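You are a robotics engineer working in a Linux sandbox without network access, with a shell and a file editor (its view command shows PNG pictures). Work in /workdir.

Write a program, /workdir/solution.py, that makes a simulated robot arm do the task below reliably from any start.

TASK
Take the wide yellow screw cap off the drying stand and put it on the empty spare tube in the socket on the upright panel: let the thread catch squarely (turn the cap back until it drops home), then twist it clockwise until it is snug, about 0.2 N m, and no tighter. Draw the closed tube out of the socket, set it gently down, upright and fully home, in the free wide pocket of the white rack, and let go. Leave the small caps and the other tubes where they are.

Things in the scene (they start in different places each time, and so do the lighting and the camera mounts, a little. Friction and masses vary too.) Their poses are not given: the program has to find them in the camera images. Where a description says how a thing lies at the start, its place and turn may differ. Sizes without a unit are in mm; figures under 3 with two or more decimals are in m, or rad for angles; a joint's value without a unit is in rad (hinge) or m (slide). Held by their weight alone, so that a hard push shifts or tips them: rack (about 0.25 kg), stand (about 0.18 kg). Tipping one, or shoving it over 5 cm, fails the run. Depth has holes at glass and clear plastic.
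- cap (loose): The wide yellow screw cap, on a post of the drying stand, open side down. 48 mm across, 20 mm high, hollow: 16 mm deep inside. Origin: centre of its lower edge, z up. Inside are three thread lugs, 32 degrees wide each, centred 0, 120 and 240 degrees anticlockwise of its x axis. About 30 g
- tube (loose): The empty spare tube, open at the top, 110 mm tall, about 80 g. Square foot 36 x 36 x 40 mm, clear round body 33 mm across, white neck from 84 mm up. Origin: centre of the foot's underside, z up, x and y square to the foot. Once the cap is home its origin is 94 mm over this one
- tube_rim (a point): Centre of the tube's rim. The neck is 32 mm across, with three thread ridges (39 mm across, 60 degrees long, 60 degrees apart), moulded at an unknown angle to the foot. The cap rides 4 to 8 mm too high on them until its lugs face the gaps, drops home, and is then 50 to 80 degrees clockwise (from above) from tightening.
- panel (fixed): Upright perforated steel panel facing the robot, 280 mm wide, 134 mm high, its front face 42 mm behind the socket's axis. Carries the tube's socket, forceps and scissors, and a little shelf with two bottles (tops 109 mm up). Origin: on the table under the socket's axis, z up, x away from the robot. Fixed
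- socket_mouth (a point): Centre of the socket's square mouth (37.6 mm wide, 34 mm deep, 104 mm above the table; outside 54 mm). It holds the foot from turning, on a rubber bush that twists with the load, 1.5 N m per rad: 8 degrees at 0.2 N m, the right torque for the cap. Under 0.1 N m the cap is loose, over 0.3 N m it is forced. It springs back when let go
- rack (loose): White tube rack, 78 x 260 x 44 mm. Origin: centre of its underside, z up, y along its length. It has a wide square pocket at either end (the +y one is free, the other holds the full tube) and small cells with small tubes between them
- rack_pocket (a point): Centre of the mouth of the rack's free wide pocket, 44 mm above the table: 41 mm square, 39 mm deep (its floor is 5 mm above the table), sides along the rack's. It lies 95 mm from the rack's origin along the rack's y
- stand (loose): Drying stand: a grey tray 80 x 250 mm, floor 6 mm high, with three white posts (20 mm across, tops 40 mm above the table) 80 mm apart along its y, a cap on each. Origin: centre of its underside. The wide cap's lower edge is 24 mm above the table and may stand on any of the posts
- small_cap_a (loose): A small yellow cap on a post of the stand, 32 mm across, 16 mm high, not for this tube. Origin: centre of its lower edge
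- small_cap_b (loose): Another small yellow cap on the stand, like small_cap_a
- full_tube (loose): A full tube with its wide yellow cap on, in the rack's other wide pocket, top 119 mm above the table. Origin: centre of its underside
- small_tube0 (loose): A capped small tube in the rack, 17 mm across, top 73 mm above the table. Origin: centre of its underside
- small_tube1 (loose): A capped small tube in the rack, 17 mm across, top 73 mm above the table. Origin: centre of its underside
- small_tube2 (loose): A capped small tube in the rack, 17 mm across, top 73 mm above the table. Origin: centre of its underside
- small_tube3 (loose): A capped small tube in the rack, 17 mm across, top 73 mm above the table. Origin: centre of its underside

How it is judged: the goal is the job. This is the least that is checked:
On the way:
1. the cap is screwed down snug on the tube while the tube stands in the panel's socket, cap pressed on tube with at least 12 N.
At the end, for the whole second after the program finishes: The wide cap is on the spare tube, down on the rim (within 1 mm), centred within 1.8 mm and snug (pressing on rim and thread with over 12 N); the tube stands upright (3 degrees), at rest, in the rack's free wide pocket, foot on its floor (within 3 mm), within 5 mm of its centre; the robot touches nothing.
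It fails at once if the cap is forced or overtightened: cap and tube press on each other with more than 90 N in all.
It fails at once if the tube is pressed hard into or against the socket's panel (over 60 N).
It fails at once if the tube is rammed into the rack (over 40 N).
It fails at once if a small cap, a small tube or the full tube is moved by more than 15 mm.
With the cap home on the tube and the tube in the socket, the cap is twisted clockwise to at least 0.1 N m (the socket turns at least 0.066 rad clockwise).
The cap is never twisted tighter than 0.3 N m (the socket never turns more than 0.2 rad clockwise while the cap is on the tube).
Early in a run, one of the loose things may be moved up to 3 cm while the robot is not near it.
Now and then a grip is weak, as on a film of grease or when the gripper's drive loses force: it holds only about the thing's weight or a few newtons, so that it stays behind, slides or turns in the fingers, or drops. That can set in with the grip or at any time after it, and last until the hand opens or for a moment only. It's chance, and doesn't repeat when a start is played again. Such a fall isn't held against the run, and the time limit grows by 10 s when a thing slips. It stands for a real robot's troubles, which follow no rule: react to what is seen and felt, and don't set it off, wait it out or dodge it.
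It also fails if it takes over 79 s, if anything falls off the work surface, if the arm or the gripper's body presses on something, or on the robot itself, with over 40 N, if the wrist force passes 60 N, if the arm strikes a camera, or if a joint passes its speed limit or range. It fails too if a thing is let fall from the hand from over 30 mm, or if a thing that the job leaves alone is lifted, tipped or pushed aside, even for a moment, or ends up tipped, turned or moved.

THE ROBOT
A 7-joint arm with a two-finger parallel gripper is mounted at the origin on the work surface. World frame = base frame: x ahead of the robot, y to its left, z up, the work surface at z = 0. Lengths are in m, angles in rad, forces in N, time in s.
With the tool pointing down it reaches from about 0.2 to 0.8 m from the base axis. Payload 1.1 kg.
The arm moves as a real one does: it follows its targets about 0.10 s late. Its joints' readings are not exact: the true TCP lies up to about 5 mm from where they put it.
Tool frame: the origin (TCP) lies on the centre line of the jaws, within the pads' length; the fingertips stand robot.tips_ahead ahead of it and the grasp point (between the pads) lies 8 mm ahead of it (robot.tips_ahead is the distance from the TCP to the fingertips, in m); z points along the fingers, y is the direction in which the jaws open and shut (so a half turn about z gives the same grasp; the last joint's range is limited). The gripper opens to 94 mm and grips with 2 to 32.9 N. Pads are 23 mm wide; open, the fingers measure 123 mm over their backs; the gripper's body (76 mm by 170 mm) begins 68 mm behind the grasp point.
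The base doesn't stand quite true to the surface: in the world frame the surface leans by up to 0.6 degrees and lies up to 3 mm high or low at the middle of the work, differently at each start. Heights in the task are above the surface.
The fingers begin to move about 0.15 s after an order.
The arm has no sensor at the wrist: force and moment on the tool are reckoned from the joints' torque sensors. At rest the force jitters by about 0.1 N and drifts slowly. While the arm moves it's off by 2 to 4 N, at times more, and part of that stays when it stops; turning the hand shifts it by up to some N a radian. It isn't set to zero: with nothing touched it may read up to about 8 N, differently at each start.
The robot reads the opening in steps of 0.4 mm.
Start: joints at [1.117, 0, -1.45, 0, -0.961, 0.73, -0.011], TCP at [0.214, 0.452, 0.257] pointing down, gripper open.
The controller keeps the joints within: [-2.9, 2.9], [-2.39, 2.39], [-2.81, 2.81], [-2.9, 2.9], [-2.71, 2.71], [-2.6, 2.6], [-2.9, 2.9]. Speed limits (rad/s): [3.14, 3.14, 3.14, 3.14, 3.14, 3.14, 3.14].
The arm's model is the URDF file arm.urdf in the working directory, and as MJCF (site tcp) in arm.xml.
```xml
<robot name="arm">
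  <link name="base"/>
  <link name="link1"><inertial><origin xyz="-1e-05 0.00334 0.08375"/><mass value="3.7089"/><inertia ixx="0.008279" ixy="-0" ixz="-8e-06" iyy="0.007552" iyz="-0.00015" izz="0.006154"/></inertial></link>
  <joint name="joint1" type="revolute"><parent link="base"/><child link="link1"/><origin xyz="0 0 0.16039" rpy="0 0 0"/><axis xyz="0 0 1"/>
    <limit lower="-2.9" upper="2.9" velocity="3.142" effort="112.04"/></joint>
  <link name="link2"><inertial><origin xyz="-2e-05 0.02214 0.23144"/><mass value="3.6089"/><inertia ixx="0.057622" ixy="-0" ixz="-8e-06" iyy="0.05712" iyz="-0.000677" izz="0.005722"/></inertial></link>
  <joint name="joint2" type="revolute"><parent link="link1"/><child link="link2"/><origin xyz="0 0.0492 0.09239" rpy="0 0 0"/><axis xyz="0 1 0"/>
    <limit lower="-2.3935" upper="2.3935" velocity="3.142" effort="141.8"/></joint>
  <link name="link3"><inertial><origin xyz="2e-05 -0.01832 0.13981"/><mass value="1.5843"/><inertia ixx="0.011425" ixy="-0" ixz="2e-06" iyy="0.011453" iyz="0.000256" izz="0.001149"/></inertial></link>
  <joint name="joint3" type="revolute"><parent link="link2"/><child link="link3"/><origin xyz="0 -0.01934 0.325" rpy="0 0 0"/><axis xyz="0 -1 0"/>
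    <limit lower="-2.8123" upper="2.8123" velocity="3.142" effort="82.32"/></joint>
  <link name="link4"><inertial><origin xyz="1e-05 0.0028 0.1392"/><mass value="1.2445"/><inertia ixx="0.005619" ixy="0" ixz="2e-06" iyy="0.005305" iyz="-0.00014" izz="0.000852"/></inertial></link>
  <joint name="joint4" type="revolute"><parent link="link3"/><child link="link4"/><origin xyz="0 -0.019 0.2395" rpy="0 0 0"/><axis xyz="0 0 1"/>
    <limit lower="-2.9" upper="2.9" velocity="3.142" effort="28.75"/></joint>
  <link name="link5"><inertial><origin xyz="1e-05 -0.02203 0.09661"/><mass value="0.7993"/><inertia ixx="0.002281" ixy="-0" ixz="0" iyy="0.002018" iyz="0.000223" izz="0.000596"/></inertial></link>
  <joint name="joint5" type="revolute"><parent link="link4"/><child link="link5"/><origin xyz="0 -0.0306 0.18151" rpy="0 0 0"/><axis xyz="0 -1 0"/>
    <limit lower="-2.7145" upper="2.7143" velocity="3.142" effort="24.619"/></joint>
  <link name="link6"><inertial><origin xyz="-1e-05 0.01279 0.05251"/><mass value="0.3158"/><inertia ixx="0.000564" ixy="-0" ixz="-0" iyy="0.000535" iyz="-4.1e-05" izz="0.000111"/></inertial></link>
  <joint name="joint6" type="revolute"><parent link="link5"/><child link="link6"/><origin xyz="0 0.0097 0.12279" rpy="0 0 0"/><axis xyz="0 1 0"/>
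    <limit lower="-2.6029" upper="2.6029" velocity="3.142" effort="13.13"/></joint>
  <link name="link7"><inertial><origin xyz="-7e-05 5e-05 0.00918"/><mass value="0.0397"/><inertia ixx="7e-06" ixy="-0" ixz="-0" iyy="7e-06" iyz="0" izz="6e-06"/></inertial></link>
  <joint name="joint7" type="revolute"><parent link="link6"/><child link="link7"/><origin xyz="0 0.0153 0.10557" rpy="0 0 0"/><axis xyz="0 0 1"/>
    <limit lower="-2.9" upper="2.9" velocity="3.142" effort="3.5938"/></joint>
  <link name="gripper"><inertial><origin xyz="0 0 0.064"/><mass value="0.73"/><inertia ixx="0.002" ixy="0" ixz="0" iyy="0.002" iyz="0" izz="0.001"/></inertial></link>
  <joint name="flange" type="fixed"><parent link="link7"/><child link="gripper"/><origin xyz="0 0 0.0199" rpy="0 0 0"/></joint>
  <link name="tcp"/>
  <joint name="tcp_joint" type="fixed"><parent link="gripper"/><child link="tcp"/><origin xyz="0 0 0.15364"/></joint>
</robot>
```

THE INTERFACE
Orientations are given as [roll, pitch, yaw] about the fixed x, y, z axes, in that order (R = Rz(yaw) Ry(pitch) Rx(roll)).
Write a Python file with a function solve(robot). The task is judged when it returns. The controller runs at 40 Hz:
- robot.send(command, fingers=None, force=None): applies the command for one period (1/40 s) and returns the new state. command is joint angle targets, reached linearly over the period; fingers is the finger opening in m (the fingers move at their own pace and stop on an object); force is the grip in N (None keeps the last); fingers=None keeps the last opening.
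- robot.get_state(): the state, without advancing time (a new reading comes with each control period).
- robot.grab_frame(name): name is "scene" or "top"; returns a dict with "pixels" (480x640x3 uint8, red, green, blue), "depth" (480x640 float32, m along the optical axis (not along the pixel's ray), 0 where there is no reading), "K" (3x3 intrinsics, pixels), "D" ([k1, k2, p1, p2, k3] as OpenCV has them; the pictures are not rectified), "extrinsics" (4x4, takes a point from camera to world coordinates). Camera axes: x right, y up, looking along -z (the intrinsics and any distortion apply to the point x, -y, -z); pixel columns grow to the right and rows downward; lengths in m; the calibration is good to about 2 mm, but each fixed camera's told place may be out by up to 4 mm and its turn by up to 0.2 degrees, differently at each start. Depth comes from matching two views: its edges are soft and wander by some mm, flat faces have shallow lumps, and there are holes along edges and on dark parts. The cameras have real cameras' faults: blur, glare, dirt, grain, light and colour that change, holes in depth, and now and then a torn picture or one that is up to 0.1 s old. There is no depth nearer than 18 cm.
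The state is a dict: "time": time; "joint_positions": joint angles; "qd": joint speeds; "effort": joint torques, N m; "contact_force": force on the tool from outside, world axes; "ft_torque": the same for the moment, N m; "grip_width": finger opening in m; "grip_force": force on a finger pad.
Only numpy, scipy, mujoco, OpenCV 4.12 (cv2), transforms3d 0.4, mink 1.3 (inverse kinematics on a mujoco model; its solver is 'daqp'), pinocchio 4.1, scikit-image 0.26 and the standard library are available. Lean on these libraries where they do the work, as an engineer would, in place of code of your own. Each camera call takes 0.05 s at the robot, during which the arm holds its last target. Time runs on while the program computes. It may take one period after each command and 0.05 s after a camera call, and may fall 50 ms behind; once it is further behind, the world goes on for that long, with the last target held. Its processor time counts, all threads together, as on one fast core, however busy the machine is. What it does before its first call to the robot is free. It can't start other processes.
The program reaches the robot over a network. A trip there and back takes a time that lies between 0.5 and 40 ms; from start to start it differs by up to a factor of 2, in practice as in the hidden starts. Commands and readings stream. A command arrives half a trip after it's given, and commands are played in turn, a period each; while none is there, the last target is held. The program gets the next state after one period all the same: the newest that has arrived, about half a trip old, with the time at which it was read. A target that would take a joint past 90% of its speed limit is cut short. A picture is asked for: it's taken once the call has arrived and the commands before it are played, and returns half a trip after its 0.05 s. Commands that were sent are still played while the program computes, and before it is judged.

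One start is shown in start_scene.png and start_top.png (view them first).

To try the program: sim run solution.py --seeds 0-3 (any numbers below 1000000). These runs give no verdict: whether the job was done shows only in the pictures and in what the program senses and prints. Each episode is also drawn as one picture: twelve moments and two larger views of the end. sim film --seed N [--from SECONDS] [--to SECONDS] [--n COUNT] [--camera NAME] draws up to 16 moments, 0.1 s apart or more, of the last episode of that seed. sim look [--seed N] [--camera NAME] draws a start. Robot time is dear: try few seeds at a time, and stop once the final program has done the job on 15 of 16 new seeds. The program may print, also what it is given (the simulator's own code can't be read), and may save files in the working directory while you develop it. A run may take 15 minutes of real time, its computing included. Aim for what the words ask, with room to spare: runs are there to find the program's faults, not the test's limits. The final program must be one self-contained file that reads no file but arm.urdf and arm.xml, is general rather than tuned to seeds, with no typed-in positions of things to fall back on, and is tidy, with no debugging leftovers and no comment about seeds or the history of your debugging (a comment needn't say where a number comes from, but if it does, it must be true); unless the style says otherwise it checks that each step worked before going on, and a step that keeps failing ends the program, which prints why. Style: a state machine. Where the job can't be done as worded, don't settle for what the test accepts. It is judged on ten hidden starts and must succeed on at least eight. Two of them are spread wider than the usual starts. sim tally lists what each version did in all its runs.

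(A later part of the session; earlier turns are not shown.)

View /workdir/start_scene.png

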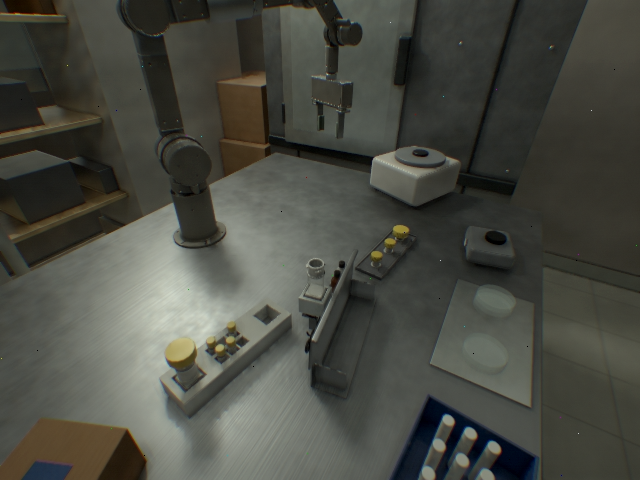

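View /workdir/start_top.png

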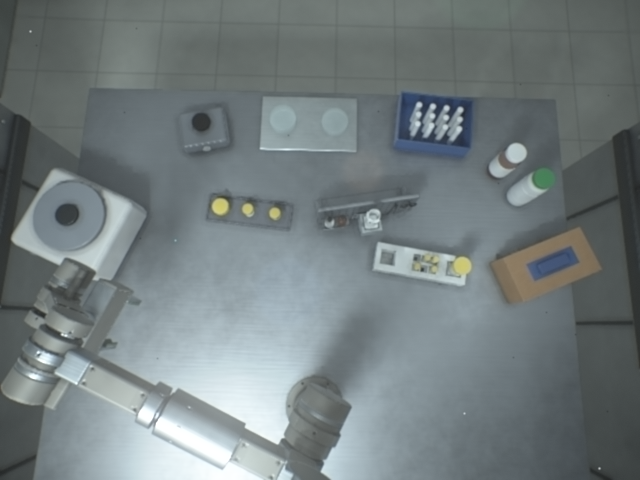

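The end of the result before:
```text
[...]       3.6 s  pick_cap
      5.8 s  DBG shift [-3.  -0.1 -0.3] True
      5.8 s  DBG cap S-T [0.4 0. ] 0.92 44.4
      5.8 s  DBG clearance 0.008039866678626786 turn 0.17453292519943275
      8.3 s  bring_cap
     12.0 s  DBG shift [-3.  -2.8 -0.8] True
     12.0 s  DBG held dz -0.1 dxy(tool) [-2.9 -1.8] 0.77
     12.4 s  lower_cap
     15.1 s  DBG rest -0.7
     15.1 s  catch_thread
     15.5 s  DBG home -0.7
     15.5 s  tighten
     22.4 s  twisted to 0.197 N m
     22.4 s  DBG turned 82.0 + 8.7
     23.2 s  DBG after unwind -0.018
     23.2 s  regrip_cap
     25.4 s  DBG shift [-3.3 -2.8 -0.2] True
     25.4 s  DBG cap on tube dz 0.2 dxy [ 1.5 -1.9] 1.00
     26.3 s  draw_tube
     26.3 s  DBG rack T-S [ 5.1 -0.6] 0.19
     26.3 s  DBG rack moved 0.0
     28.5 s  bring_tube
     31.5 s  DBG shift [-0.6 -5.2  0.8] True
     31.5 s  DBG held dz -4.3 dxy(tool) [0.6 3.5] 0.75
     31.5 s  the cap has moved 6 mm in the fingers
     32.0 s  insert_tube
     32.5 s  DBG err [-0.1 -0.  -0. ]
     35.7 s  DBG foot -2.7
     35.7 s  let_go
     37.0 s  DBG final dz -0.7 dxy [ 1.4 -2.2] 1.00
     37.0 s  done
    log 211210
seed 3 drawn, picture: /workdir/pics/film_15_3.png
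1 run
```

View /workdir/pics/film_15_3.png

```bash
cd /workdir; python plot.py data/log_211210.pkl 11 39
```

View /workdir/p.png

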